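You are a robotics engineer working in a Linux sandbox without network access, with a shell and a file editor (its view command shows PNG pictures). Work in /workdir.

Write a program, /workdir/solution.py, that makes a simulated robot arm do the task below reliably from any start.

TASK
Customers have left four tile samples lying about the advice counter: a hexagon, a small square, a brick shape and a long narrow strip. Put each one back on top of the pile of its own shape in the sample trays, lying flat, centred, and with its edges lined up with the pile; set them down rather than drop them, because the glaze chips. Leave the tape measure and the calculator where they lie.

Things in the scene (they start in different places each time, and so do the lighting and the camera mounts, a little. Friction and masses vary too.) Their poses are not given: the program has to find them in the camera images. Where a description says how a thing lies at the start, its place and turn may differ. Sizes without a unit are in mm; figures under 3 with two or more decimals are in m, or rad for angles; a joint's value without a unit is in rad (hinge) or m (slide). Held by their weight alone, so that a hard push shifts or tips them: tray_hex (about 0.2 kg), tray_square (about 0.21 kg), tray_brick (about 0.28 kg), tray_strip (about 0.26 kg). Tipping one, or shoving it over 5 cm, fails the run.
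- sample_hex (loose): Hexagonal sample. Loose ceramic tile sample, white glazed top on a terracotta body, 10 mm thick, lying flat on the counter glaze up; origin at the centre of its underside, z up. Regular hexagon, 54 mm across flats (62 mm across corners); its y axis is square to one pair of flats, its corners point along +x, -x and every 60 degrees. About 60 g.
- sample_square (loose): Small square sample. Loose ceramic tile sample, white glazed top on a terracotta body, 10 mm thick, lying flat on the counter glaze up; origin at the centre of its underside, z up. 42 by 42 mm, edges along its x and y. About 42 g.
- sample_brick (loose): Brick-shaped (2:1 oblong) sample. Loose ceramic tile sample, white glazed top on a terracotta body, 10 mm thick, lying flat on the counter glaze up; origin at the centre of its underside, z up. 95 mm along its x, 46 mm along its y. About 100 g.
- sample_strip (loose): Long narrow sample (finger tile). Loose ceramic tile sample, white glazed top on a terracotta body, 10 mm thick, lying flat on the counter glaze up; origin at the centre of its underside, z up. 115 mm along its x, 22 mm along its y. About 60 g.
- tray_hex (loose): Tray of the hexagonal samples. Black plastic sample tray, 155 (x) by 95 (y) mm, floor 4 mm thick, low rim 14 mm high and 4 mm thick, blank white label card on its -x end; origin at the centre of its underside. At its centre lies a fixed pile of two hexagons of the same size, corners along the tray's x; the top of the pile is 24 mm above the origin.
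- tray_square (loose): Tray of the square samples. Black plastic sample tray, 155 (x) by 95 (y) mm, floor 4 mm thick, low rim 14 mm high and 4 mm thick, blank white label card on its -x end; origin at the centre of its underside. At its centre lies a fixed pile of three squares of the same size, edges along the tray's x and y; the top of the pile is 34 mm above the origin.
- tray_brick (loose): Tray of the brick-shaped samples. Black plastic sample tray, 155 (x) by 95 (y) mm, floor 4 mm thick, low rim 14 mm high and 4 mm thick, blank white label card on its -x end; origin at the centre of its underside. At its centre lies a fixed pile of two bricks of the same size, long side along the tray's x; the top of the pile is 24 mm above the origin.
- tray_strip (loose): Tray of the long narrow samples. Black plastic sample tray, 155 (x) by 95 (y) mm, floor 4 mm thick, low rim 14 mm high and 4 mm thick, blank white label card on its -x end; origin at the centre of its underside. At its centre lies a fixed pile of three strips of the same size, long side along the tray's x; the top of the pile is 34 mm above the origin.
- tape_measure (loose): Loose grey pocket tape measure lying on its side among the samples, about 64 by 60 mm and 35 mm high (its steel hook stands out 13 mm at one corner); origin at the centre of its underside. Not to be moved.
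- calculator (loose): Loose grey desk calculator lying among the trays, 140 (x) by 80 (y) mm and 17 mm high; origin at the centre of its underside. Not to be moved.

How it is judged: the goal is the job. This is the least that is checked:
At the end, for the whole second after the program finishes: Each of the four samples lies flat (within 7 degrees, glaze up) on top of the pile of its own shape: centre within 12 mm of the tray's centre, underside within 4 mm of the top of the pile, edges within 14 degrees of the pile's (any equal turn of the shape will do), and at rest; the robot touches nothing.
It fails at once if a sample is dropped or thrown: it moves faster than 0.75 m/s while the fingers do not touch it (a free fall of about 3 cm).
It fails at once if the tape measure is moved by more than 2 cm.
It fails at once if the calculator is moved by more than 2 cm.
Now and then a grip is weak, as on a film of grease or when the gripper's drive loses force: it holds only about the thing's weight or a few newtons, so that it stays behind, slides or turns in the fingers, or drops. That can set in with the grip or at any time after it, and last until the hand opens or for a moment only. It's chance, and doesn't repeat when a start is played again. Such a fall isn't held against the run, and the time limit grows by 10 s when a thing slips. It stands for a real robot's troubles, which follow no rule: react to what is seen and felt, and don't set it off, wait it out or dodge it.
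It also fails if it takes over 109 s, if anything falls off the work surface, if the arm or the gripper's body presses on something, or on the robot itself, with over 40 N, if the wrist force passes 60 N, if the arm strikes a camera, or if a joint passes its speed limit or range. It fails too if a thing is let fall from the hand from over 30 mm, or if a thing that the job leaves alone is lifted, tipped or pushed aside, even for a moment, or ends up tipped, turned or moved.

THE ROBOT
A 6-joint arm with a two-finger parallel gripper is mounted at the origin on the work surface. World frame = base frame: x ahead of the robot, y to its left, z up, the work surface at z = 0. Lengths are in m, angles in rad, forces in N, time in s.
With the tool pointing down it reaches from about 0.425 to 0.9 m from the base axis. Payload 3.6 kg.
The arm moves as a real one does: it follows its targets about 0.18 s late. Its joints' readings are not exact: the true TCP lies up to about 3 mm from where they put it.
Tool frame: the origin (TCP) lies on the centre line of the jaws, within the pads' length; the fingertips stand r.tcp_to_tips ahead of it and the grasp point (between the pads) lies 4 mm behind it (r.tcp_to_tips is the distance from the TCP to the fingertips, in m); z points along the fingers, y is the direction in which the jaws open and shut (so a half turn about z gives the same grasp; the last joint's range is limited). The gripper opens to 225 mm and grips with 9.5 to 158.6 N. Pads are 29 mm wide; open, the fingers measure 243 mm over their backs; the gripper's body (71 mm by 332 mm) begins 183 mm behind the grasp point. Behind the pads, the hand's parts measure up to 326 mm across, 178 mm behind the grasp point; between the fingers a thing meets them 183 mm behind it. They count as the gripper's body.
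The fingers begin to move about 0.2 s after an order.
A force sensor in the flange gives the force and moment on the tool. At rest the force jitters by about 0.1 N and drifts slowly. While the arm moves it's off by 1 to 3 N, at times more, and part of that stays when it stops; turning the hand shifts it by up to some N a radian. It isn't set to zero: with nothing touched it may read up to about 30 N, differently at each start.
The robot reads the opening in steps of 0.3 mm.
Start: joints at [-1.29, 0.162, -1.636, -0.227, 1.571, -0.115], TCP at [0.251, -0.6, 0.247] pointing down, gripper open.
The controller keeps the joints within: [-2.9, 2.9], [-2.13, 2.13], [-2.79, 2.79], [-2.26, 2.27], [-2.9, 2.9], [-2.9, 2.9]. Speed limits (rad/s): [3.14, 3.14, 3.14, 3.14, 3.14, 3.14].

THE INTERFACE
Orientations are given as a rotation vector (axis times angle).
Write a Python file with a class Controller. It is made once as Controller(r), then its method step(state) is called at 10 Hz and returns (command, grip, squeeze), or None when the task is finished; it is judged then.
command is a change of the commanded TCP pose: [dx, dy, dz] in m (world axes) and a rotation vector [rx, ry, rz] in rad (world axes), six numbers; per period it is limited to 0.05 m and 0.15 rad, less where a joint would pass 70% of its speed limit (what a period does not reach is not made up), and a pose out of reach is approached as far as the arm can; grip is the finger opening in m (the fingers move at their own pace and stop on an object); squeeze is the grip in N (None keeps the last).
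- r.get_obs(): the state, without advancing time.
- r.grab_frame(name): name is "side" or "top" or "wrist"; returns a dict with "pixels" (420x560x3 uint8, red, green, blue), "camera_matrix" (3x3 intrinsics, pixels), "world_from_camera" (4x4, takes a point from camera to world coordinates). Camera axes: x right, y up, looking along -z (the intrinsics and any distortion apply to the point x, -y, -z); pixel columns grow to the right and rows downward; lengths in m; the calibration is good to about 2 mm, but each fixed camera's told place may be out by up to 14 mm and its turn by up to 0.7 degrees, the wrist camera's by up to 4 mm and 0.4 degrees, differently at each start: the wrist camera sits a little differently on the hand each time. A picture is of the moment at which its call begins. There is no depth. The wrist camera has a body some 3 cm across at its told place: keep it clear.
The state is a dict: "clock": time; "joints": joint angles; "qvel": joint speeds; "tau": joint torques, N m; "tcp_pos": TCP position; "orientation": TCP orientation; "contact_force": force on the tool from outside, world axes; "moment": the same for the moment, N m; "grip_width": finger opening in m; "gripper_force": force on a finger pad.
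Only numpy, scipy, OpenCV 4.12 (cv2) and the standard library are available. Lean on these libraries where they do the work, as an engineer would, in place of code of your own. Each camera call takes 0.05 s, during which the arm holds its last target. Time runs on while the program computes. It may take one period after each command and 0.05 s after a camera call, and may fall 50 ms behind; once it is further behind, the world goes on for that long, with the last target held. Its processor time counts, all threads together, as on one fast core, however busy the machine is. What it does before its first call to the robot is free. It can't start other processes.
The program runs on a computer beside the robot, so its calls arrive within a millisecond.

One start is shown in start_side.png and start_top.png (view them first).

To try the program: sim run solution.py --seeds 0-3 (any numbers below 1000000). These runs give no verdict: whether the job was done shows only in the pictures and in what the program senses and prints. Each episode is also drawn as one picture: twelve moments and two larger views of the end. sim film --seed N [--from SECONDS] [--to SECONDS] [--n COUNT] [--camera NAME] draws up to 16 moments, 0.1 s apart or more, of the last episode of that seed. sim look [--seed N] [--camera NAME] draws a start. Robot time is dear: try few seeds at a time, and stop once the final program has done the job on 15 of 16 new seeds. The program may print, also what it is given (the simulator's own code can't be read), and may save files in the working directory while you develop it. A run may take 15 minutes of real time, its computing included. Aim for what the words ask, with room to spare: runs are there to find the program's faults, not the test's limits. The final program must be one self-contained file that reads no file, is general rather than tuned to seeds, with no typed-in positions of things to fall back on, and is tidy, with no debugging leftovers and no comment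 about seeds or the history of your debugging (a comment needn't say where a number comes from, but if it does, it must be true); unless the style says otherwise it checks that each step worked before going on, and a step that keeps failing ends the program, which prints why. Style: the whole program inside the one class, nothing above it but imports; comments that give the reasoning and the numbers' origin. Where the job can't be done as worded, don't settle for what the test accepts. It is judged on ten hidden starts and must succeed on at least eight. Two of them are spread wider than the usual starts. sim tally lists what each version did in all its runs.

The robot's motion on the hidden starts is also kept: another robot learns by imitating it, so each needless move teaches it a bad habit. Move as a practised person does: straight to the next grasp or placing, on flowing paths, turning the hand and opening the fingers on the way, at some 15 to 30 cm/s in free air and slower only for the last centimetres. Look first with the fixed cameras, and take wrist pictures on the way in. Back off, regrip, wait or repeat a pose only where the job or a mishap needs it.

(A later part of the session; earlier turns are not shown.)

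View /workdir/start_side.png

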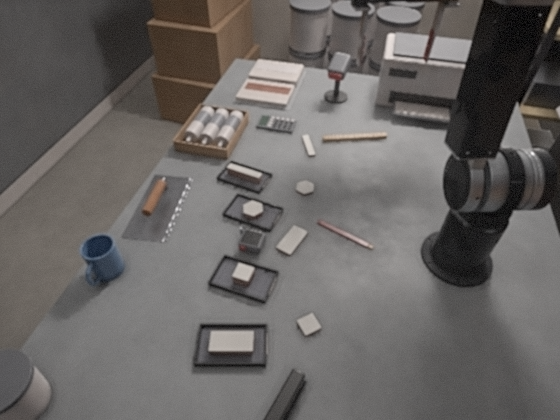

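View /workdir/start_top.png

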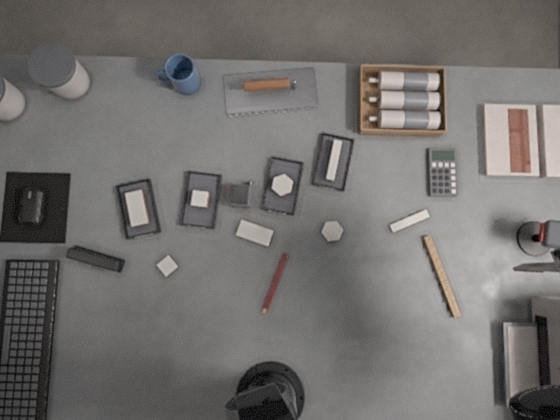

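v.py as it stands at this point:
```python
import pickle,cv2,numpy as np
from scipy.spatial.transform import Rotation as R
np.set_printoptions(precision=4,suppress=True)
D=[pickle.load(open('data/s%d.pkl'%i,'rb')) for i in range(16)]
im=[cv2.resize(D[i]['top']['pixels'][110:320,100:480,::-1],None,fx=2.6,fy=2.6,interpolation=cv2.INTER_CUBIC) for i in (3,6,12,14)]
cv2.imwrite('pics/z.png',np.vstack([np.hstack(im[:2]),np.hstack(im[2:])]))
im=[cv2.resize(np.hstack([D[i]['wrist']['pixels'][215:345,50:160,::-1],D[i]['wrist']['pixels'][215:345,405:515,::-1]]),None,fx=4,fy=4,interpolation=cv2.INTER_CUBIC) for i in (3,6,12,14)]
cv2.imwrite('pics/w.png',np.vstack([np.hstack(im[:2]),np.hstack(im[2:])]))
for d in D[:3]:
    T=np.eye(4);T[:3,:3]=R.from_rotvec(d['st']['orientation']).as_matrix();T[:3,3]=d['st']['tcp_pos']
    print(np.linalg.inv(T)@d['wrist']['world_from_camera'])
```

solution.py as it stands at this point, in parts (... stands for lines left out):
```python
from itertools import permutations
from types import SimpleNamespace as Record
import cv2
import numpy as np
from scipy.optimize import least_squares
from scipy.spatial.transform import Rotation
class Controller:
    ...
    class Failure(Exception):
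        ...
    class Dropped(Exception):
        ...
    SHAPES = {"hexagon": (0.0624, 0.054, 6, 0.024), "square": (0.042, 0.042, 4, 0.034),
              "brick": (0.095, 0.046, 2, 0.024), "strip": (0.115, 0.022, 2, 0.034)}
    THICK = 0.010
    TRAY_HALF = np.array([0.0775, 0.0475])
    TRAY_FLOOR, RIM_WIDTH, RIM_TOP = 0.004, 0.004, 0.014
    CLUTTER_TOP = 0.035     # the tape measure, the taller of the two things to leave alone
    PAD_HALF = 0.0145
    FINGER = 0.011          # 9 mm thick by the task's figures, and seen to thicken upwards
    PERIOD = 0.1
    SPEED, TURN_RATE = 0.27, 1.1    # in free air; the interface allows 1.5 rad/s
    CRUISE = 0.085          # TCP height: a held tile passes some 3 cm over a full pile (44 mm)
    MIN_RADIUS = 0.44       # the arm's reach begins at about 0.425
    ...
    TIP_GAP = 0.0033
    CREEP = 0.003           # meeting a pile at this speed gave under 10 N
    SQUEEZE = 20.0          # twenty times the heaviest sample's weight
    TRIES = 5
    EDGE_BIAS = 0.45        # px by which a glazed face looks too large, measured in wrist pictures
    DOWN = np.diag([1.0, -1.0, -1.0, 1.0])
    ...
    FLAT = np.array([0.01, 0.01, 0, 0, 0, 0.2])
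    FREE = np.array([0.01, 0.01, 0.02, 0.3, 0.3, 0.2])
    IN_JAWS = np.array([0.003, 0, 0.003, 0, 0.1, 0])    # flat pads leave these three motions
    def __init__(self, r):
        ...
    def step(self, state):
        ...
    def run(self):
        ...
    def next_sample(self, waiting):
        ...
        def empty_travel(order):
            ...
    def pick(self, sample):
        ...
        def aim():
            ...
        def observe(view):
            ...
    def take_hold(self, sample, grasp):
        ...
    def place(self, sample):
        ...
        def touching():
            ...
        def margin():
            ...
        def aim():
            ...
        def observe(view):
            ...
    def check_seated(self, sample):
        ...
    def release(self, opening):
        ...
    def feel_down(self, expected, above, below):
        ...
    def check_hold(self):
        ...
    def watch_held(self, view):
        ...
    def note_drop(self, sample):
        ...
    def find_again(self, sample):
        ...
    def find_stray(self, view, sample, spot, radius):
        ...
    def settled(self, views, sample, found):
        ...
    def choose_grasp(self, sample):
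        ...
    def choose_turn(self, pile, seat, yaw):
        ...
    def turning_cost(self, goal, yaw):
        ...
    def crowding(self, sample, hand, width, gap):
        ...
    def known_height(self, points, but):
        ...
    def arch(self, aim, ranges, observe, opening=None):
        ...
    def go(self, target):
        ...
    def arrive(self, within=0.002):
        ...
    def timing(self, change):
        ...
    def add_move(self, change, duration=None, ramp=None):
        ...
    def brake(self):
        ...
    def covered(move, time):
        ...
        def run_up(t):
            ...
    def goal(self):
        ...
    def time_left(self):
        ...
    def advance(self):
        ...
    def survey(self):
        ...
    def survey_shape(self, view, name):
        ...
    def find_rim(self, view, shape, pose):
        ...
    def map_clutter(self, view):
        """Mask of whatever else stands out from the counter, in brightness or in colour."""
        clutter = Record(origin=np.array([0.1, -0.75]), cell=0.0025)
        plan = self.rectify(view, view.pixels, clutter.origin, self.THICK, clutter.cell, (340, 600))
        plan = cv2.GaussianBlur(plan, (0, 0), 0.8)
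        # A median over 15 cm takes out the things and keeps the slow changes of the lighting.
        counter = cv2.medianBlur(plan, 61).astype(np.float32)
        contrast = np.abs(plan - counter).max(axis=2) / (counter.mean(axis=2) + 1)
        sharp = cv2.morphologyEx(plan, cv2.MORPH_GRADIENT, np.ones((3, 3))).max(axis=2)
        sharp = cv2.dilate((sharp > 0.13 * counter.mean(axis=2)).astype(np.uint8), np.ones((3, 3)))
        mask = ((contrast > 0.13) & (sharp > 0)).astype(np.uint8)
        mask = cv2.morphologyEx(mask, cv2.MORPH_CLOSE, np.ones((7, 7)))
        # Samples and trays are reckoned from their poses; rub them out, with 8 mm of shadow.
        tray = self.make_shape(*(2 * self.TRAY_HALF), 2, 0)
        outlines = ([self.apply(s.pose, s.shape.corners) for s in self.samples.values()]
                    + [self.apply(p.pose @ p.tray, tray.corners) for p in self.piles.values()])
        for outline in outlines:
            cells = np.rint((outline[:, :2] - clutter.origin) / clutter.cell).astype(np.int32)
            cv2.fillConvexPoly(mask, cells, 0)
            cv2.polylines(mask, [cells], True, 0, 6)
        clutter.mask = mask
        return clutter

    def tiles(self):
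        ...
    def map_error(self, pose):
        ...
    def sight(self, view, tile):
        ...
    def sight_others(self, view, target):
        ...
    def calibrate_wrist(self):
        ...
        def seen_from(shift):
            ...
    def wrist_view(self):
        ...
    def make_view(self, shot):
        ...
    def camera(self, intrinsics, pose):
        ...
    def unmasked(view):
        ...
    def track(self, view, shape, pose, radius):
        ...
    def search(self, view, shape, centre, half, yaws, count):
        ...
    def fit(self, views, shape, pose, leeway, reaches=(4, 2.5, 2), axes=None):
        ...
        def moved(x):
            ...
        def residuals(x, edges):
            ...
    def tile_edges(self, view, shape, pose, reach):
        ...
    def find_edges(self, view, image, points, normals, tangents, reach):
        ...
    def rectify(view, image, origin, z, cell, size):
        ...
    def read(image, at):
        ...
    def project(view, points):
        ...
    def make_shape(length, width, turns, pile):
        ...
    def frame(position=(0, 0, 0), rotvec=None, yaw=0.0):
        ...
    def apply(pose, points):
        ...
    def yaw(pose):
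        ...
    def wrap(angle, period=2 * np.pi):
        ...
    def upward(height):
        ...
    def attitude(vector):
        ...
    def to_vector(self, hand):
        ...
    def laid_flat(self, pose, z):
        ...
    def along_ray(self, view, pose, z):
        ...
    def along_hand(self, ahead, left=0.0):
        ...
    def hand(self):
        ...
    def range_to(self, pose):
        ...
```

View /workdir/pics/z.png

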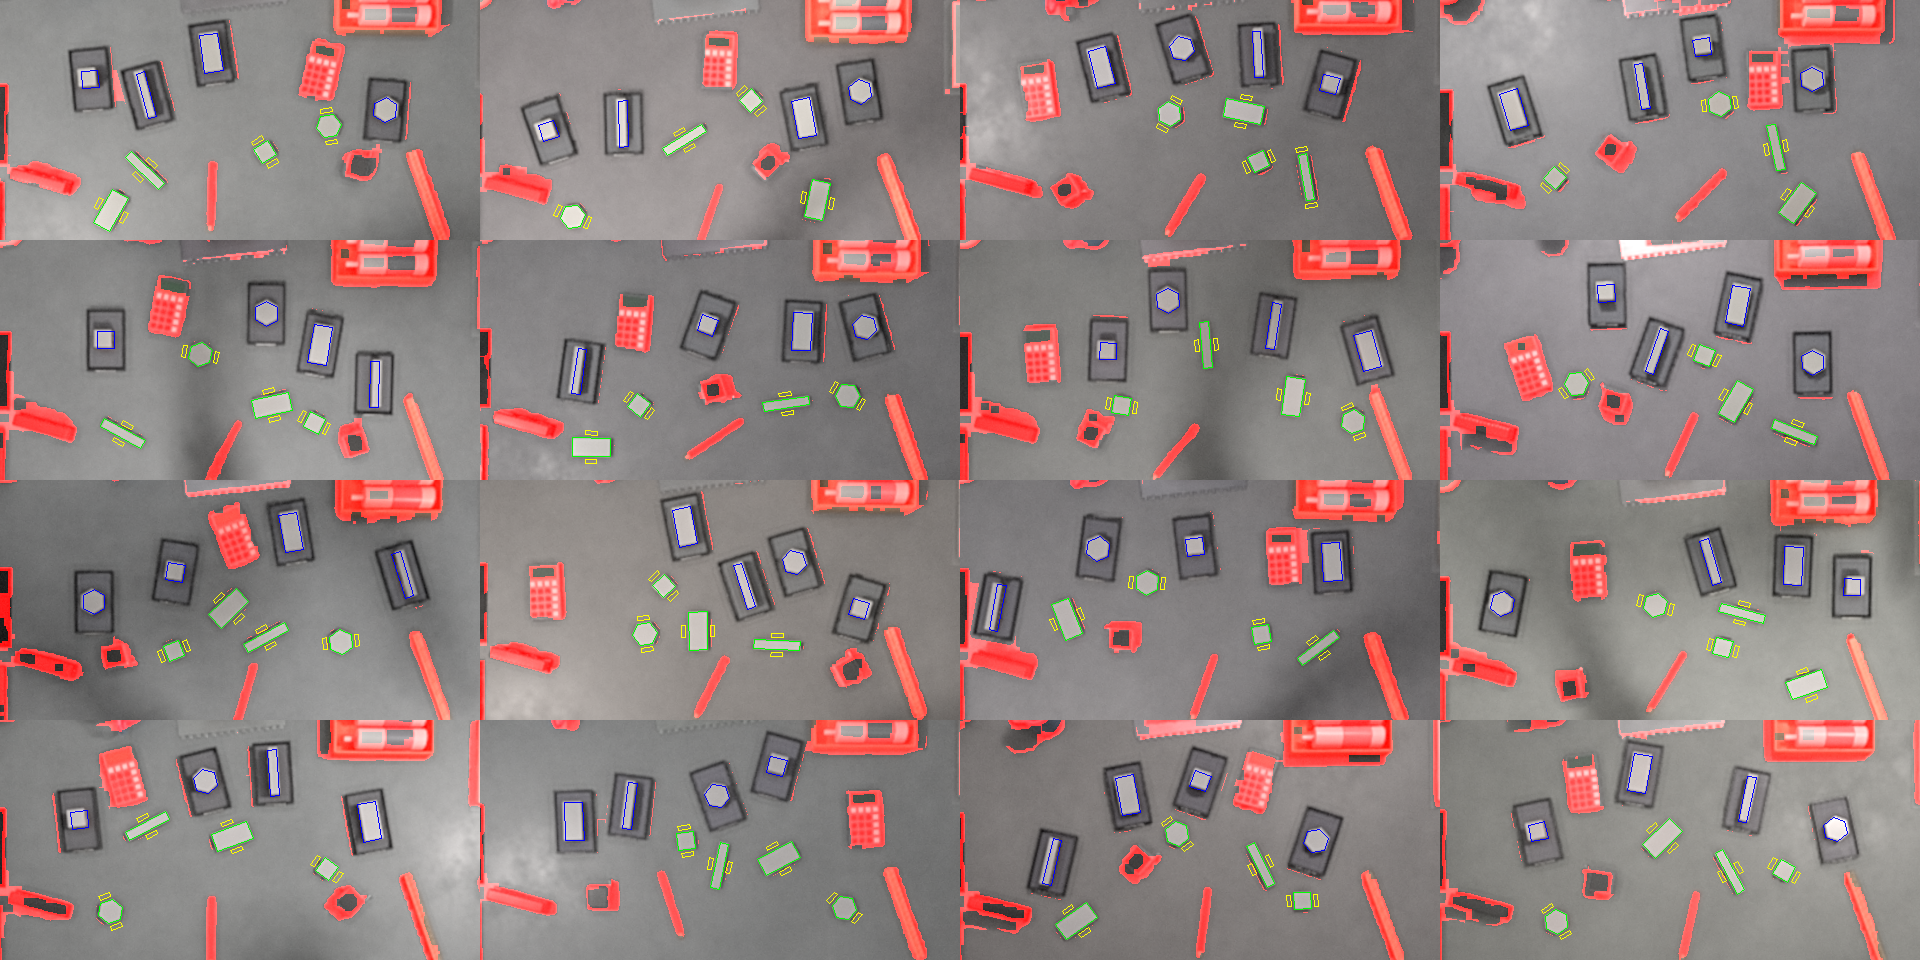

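```bash
cd /workdir; python3 - <<'E'
t=open('solution.py').read()
t=t.replace("""        clutter.mask = mask
        return clutter
""","""        # What is left of a longer shadow is a sliver; the smallest real thing, a pencil, is not.
        clutter.mask = np.zeros_like(mask)
        for contour in cv2.findContours(mask, cv2.RETR_EXTERNAL, cv2.CHAIN_APPROX_SIMPLE)[0]:
            if min(cv2.minAreaRect(contour)[1]) * clutter.cell > 0.008:
                cv2.drawContours(clutter.mask, [contour], 0, 1, cv2.FILLED)
        return clutter
""")
open('solution.py','w').write(t)
E
cat > hook.py <<'E'

import pickle as _pk, time as _tm
_Base=Controller
class Controller(_Base):
    def __init__(s,r):
        s.L=[];s.V=[];s.E=[];s.id=None
        super().__init__(r)
    def dump(s): _pk.dump((s.L,[(t,v.pixels,v.matrix,v.centre,v.focal,getattr(v,'hand',None),v.clear) for t,v in s.V],s.E),open('/workdir/data/r_%s.pkl'%s.id,'wb'))
    def make_view(s,shot):
        v=super().make_view(shot)
        if s.id is None: s.id='%d'%(shot['world_from_camera'][0,3]*1e5);print('id',s.id)
        s.V.append((s.state['clock'],v));return v
    def sight(s,view,tile):
        p=tile.pose.copy();ok=super().sight(view,tile)
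        s.E.append((s.state['clock'],tile.name,'S' if hasattr(tile,'done') else 'P',ok,s.range_to(p),(tile.pose-p)[:3,3]*1e3,np.degrees(s.wrap(s.yaw(tile.pose)-s.yaw(p))),tile.pose.copy()));return ok
    def step(s,st):
        t=_tm.process_time()
        try: out=super().step(st)
        except Exception: s.dump();raise
        s.L.append((st,s.command.copy(),s.grip,s.squeeze,s.held is not None,_tm.process_time()-t))
        if out is None:
            s.dump()
        return out
E
cat > mk.sh <<'E'
cat solution.py hook.py $1 > dbg.py
E
sh mk.sh; sim run dbg.py --seeds 0-1
```

```text
seed 0: ran (29.12 s, 0.42 s of it while the program computed)
  peaks (forces smoothed over 0.04 s; joint_speed as a share of its limit): {'wrist_N': 4.82, 'joint_speed': 0.34}
  printed:
    id 36646
    The hexagon lies on its pile, 0.7 mm off centre and 0.2 degrees askew.
    The square lies on its pile, 0.6 mm off centre and 0.1 degrees askew.
    The strip lies on its pile, 0.3 mm off centre and 0.1 degrees askew.
    The brick lies on its pile, 0.5 mm off centre and 0.2 degrees askew.
    All four samples are on their piles after 27.8 s.
seed 1: ran (33.22 s, 0.42 s of it while the program computed)
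  peaks (forces smoothed over 0.04 s; joint_speed as a share of its limit): {'wrist_N': 8.67, 'joint_speed': 0.31}
  printed:
    id 33906
    The brick lies on its pile, 8.9 mm off centre and 0.1 degrees askew.
    The brick lies on its pile, 0.3 mm off centre and 0.0 degrees askew.
    The square lies on its pile, 0.5 mm off centre and 0.1 degrees askew.
    The strip lies on its pile, 0.7 mm off centre and 0.5 degrees askew.
    The hexagon lies on its pile, 0.4 mm off centre and 0.2 degrees askew.
    All four samples are on their piles after 31.9 s.
seed 0 drawn, picture: /workdir/pics/film_22_0.png
seed 1 drawn, picture: /workdir/pics/film_22_1.png
2 run
```

View /workdir/pics/film_22_1.png

```bash
cd /workdir; cat > an.py <<'E'
import pickle,sys,numpy as np,cv2
np.set_printoptions(precision=1,suppress=True,linewidth=200)
L,V,E=pickle.load(open('data/r_%s.pkl'%sys.argv[1],'rb'))
a,b=(float(sys.argv[2]),float(sys.argv[3])) if len(sys.argv)>2 else (0,999)
for e in E:
    if a<=e[0]<=b: print('%.2f %s %s %s range %.0f'%(e[0],e[1],e[2],e[3],e[4]*1e3),e[5],'%.1f'%e[6])
t=np.array([l[0]['clock'] for l in L]);P=np.array([l[0]['tcp_pos'] for l in L]);F=np.array([l[0]['contact_force'][2] for l in L])
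print('cpu max',sorted([round(l[5],3) for l in L])[-4:])
sp=np.r_[0,np.linalg.norm(np.diff(P,axis=0),axis=1)/np.diff(t)]
im=np.full((900,1800,3),255,np.uint8);m=(t>=a)&(t<=b);T0,T1=t[m][0],t[m][-1];X=(t-T0)/(T1-T0)*1790
def pl(y,y0,sc,c): cv2.polylines(im,[np.c_[X,y0-y*sc][m].astype(np.int32)],False,c,1,cv2.LINE_AA);cv2.line(im,(0,y0),(1800,y0),(200,200,200))
pl(sp,290,800,(255,0,0));cv2.line(im,(0,50),(1800,50),(200,200,200));pl(P[:,2],600,2500,(0,120,0));pl(np.array([l[0]['grip_width'] for l in L]),600,2500,(0,0,255));pl(F-F[0],800,10,(0,0,0));pl(np.array([l[0]['gripper_force'] for l in L]),890,1,(200,0,200))
for s in range(int(T0),int(T1)+1):cv2.putText(im,str(s),(int((s-T0)/(T1-T0)*1790),15),0,.4,(0,0,0))
for v in V: x=int((v[0]-T0)/(T1-T0)*1790);cv2.line(im,(x,290),(x,300),(0,0,0))
cv2.imwrite('pics/plot.png',im)
ims=[]
for v in V:
    if a<=v[0]<=b:
        i=v[1][...,::-1].copy();cv2.drawContours(i,cv2.findContours(v[6],cv2.RETR_LIST,1)[0],-1,(255,255,0));cv2.putText(i,'%.2f'%v[0],(5,400),0,.8,(0,255,255),2);ims.append(i)
ims=ims[:12];ims+=[ims[0]*0]*(-len(ims)%4)
cv2.imwrite('pics/w.png',np.vstack([np.hstack(ims[i:i+4]) for i in range(0,len(ims),4)]))
E
python3 an.py 33906; cp pics/plot.png pics/plot0.png; python3 an.py 33906 1 8 >/dev/null
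```

View /workdir/pics/plot0.png

View /workdir/pics/w.png

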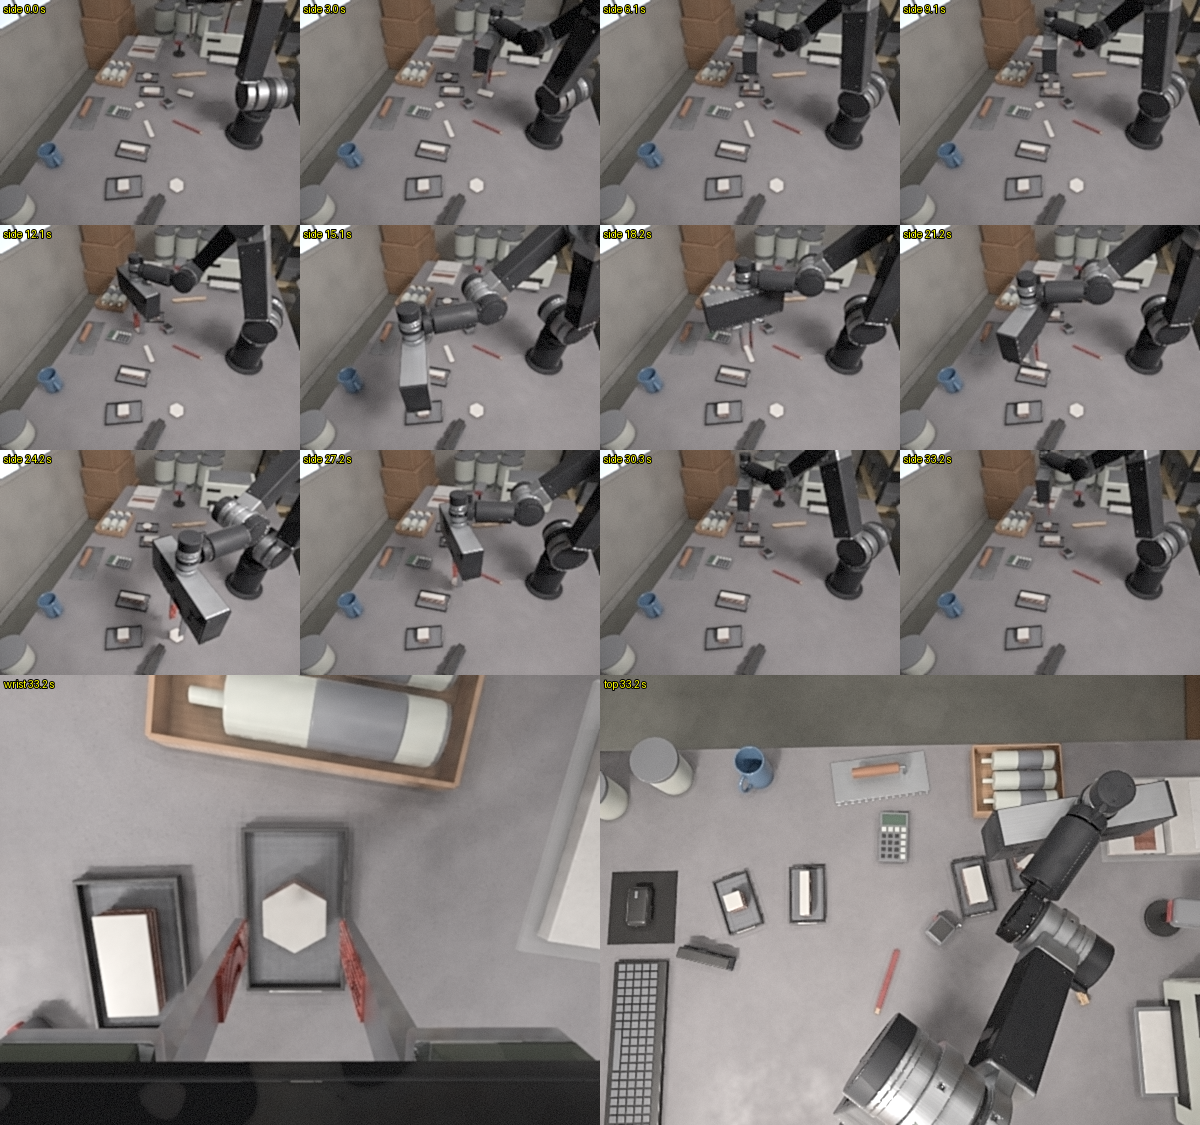

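```text
1.82 brick S False range 146 [0. 0. 0.] 0.0
1.82 brick P False range 293 [0. 0. 0.] 0.0
2.27 brick S False range 48 [0. 0. 0.] 0.0
2.27 brick P False range 229 [0. 0. 0.] 0.0
2.27 hexagon P False range 286 [0. 0. 0.] 0.0
2.52 brick S True range 12 [  7.6 -18.9   0. ] 0.9
2.52 brick P False range 217 [0. 0. 0.] 0.0
5.12 brick P True range 136 [0.6 0.8 0. ] 0.7
5.12 hexagon P False range 231 [0. 0. 0.] 0.0
5.12 square S True range 236 [-1.4  0.8  0. ] 0.4
5.38 brick P True range 80 [ 0.  -0.8  0. ] -0.2
5.38 square S True range 191 [ 0.3 -0.6  0. ] 0.1
5.38 hexagon P True range 191 [ 2.5 -0.4  0. ] 0.8
5.53 brick P True range 49 [ 0.2 -0.4  0. ] 0.1
5.53 square S True range 168 [ 0.2 -0.4  0. ] 0.1
5.53 hexagon P True range 175 [ 0.3 -0.4  0. ] 0.0
6.92 brick S True range 8 [-0.3 -0.5  0. ] -0.0
6.92 brick P False range 2 [0. 0. 0.] 0.0
6.92 square S True range 140 [ 0.4 -0.7  0. ] -0.0
8.53 brick P False range 9 [0. 0. 0.] 0.0
8.53 hexagon P True range 146 [ 0.4 -0.7  0. ] -0.1
10.32 square S True range 138 [ 0.  -0.1  0. ] 0.0
11.07 square S True range 56 [ 0.7 -0.1  0. ] -0.1
11.07 strip S False range 235 [0. 0. 0.] 0.0
11.32 square S True range 14 [ 0.5 -0.1  0. ] 0.5
11.32 strip S True range 203 [-0.6 -2.4  0. ] 0.7
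14.62 square P True range 139 [1.3 0.5 0. ] 0.2
14.62 strip P False range 49 [0. 0. 0.] 0.0
14.62 hexagon S False range 245 [0. 0. 0.] 0.0
14.88 square P True range 83 [0.8 0.2 0. ] -0.1
14.88 strip P False range 106 [0. 0. 0.] 0.0
14.88 hexagon S False range 224 [0. 0. 0.] 0.0
15.12 square P True range 33 [0.6 0.3 0. ] 0.2
15.12 strip P True range 155 [4.5 2.5 0. ] 0.9
15.12 hexagon S False range 217 [0. 0. 0.] 0.0
17.62 strip S True range 158 [4.7 1.8 0. ] -0.0
17.62 strip P True range 36 [-1.8 -0.5  0. ] -0.2
17.62 hexagon S False range 233 [0. 0. 0.] 0.0
18.07 strip S True range 51 [-1.3 -0.1  0. ] -0.1
18.07 hexagon S False range 298 [0. 0. 0.] 0.0
18.32 strip S True range 13 [-0.5 -0.2  0. ] -0.0
19.82 strip P False range 160 [0. 0. 0.] 0.0
20.68 strip P True range 98 [-1.2 -0.3  0. ] -0.1
21.02 strip P True range 47 [0.7 0.  0. ] 0.0
21.02 hexagon S False range 279 [0. 0. 0.] 0.0
23.43 hexagon S False range 161 [0. 0. 0.] 0.0
23.88 hexagon S False range 55 [0. 0. 0.] 0.0
24.12 hexagon S True range 14 [ 0.1 -0.6  0. ] 0.9
28.73 hexagon P True range 137 [ 0.1 -0.7  0. ] 0.1
28.98 hexagon P True range 84 [-0.6 -0.4  0. ] -0.3
29.23 hexagon P True range 37 [-0.5 -0.4  0. ] 0.1
cpu max [0.028, 0.028, 0.029, 0.459]
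```

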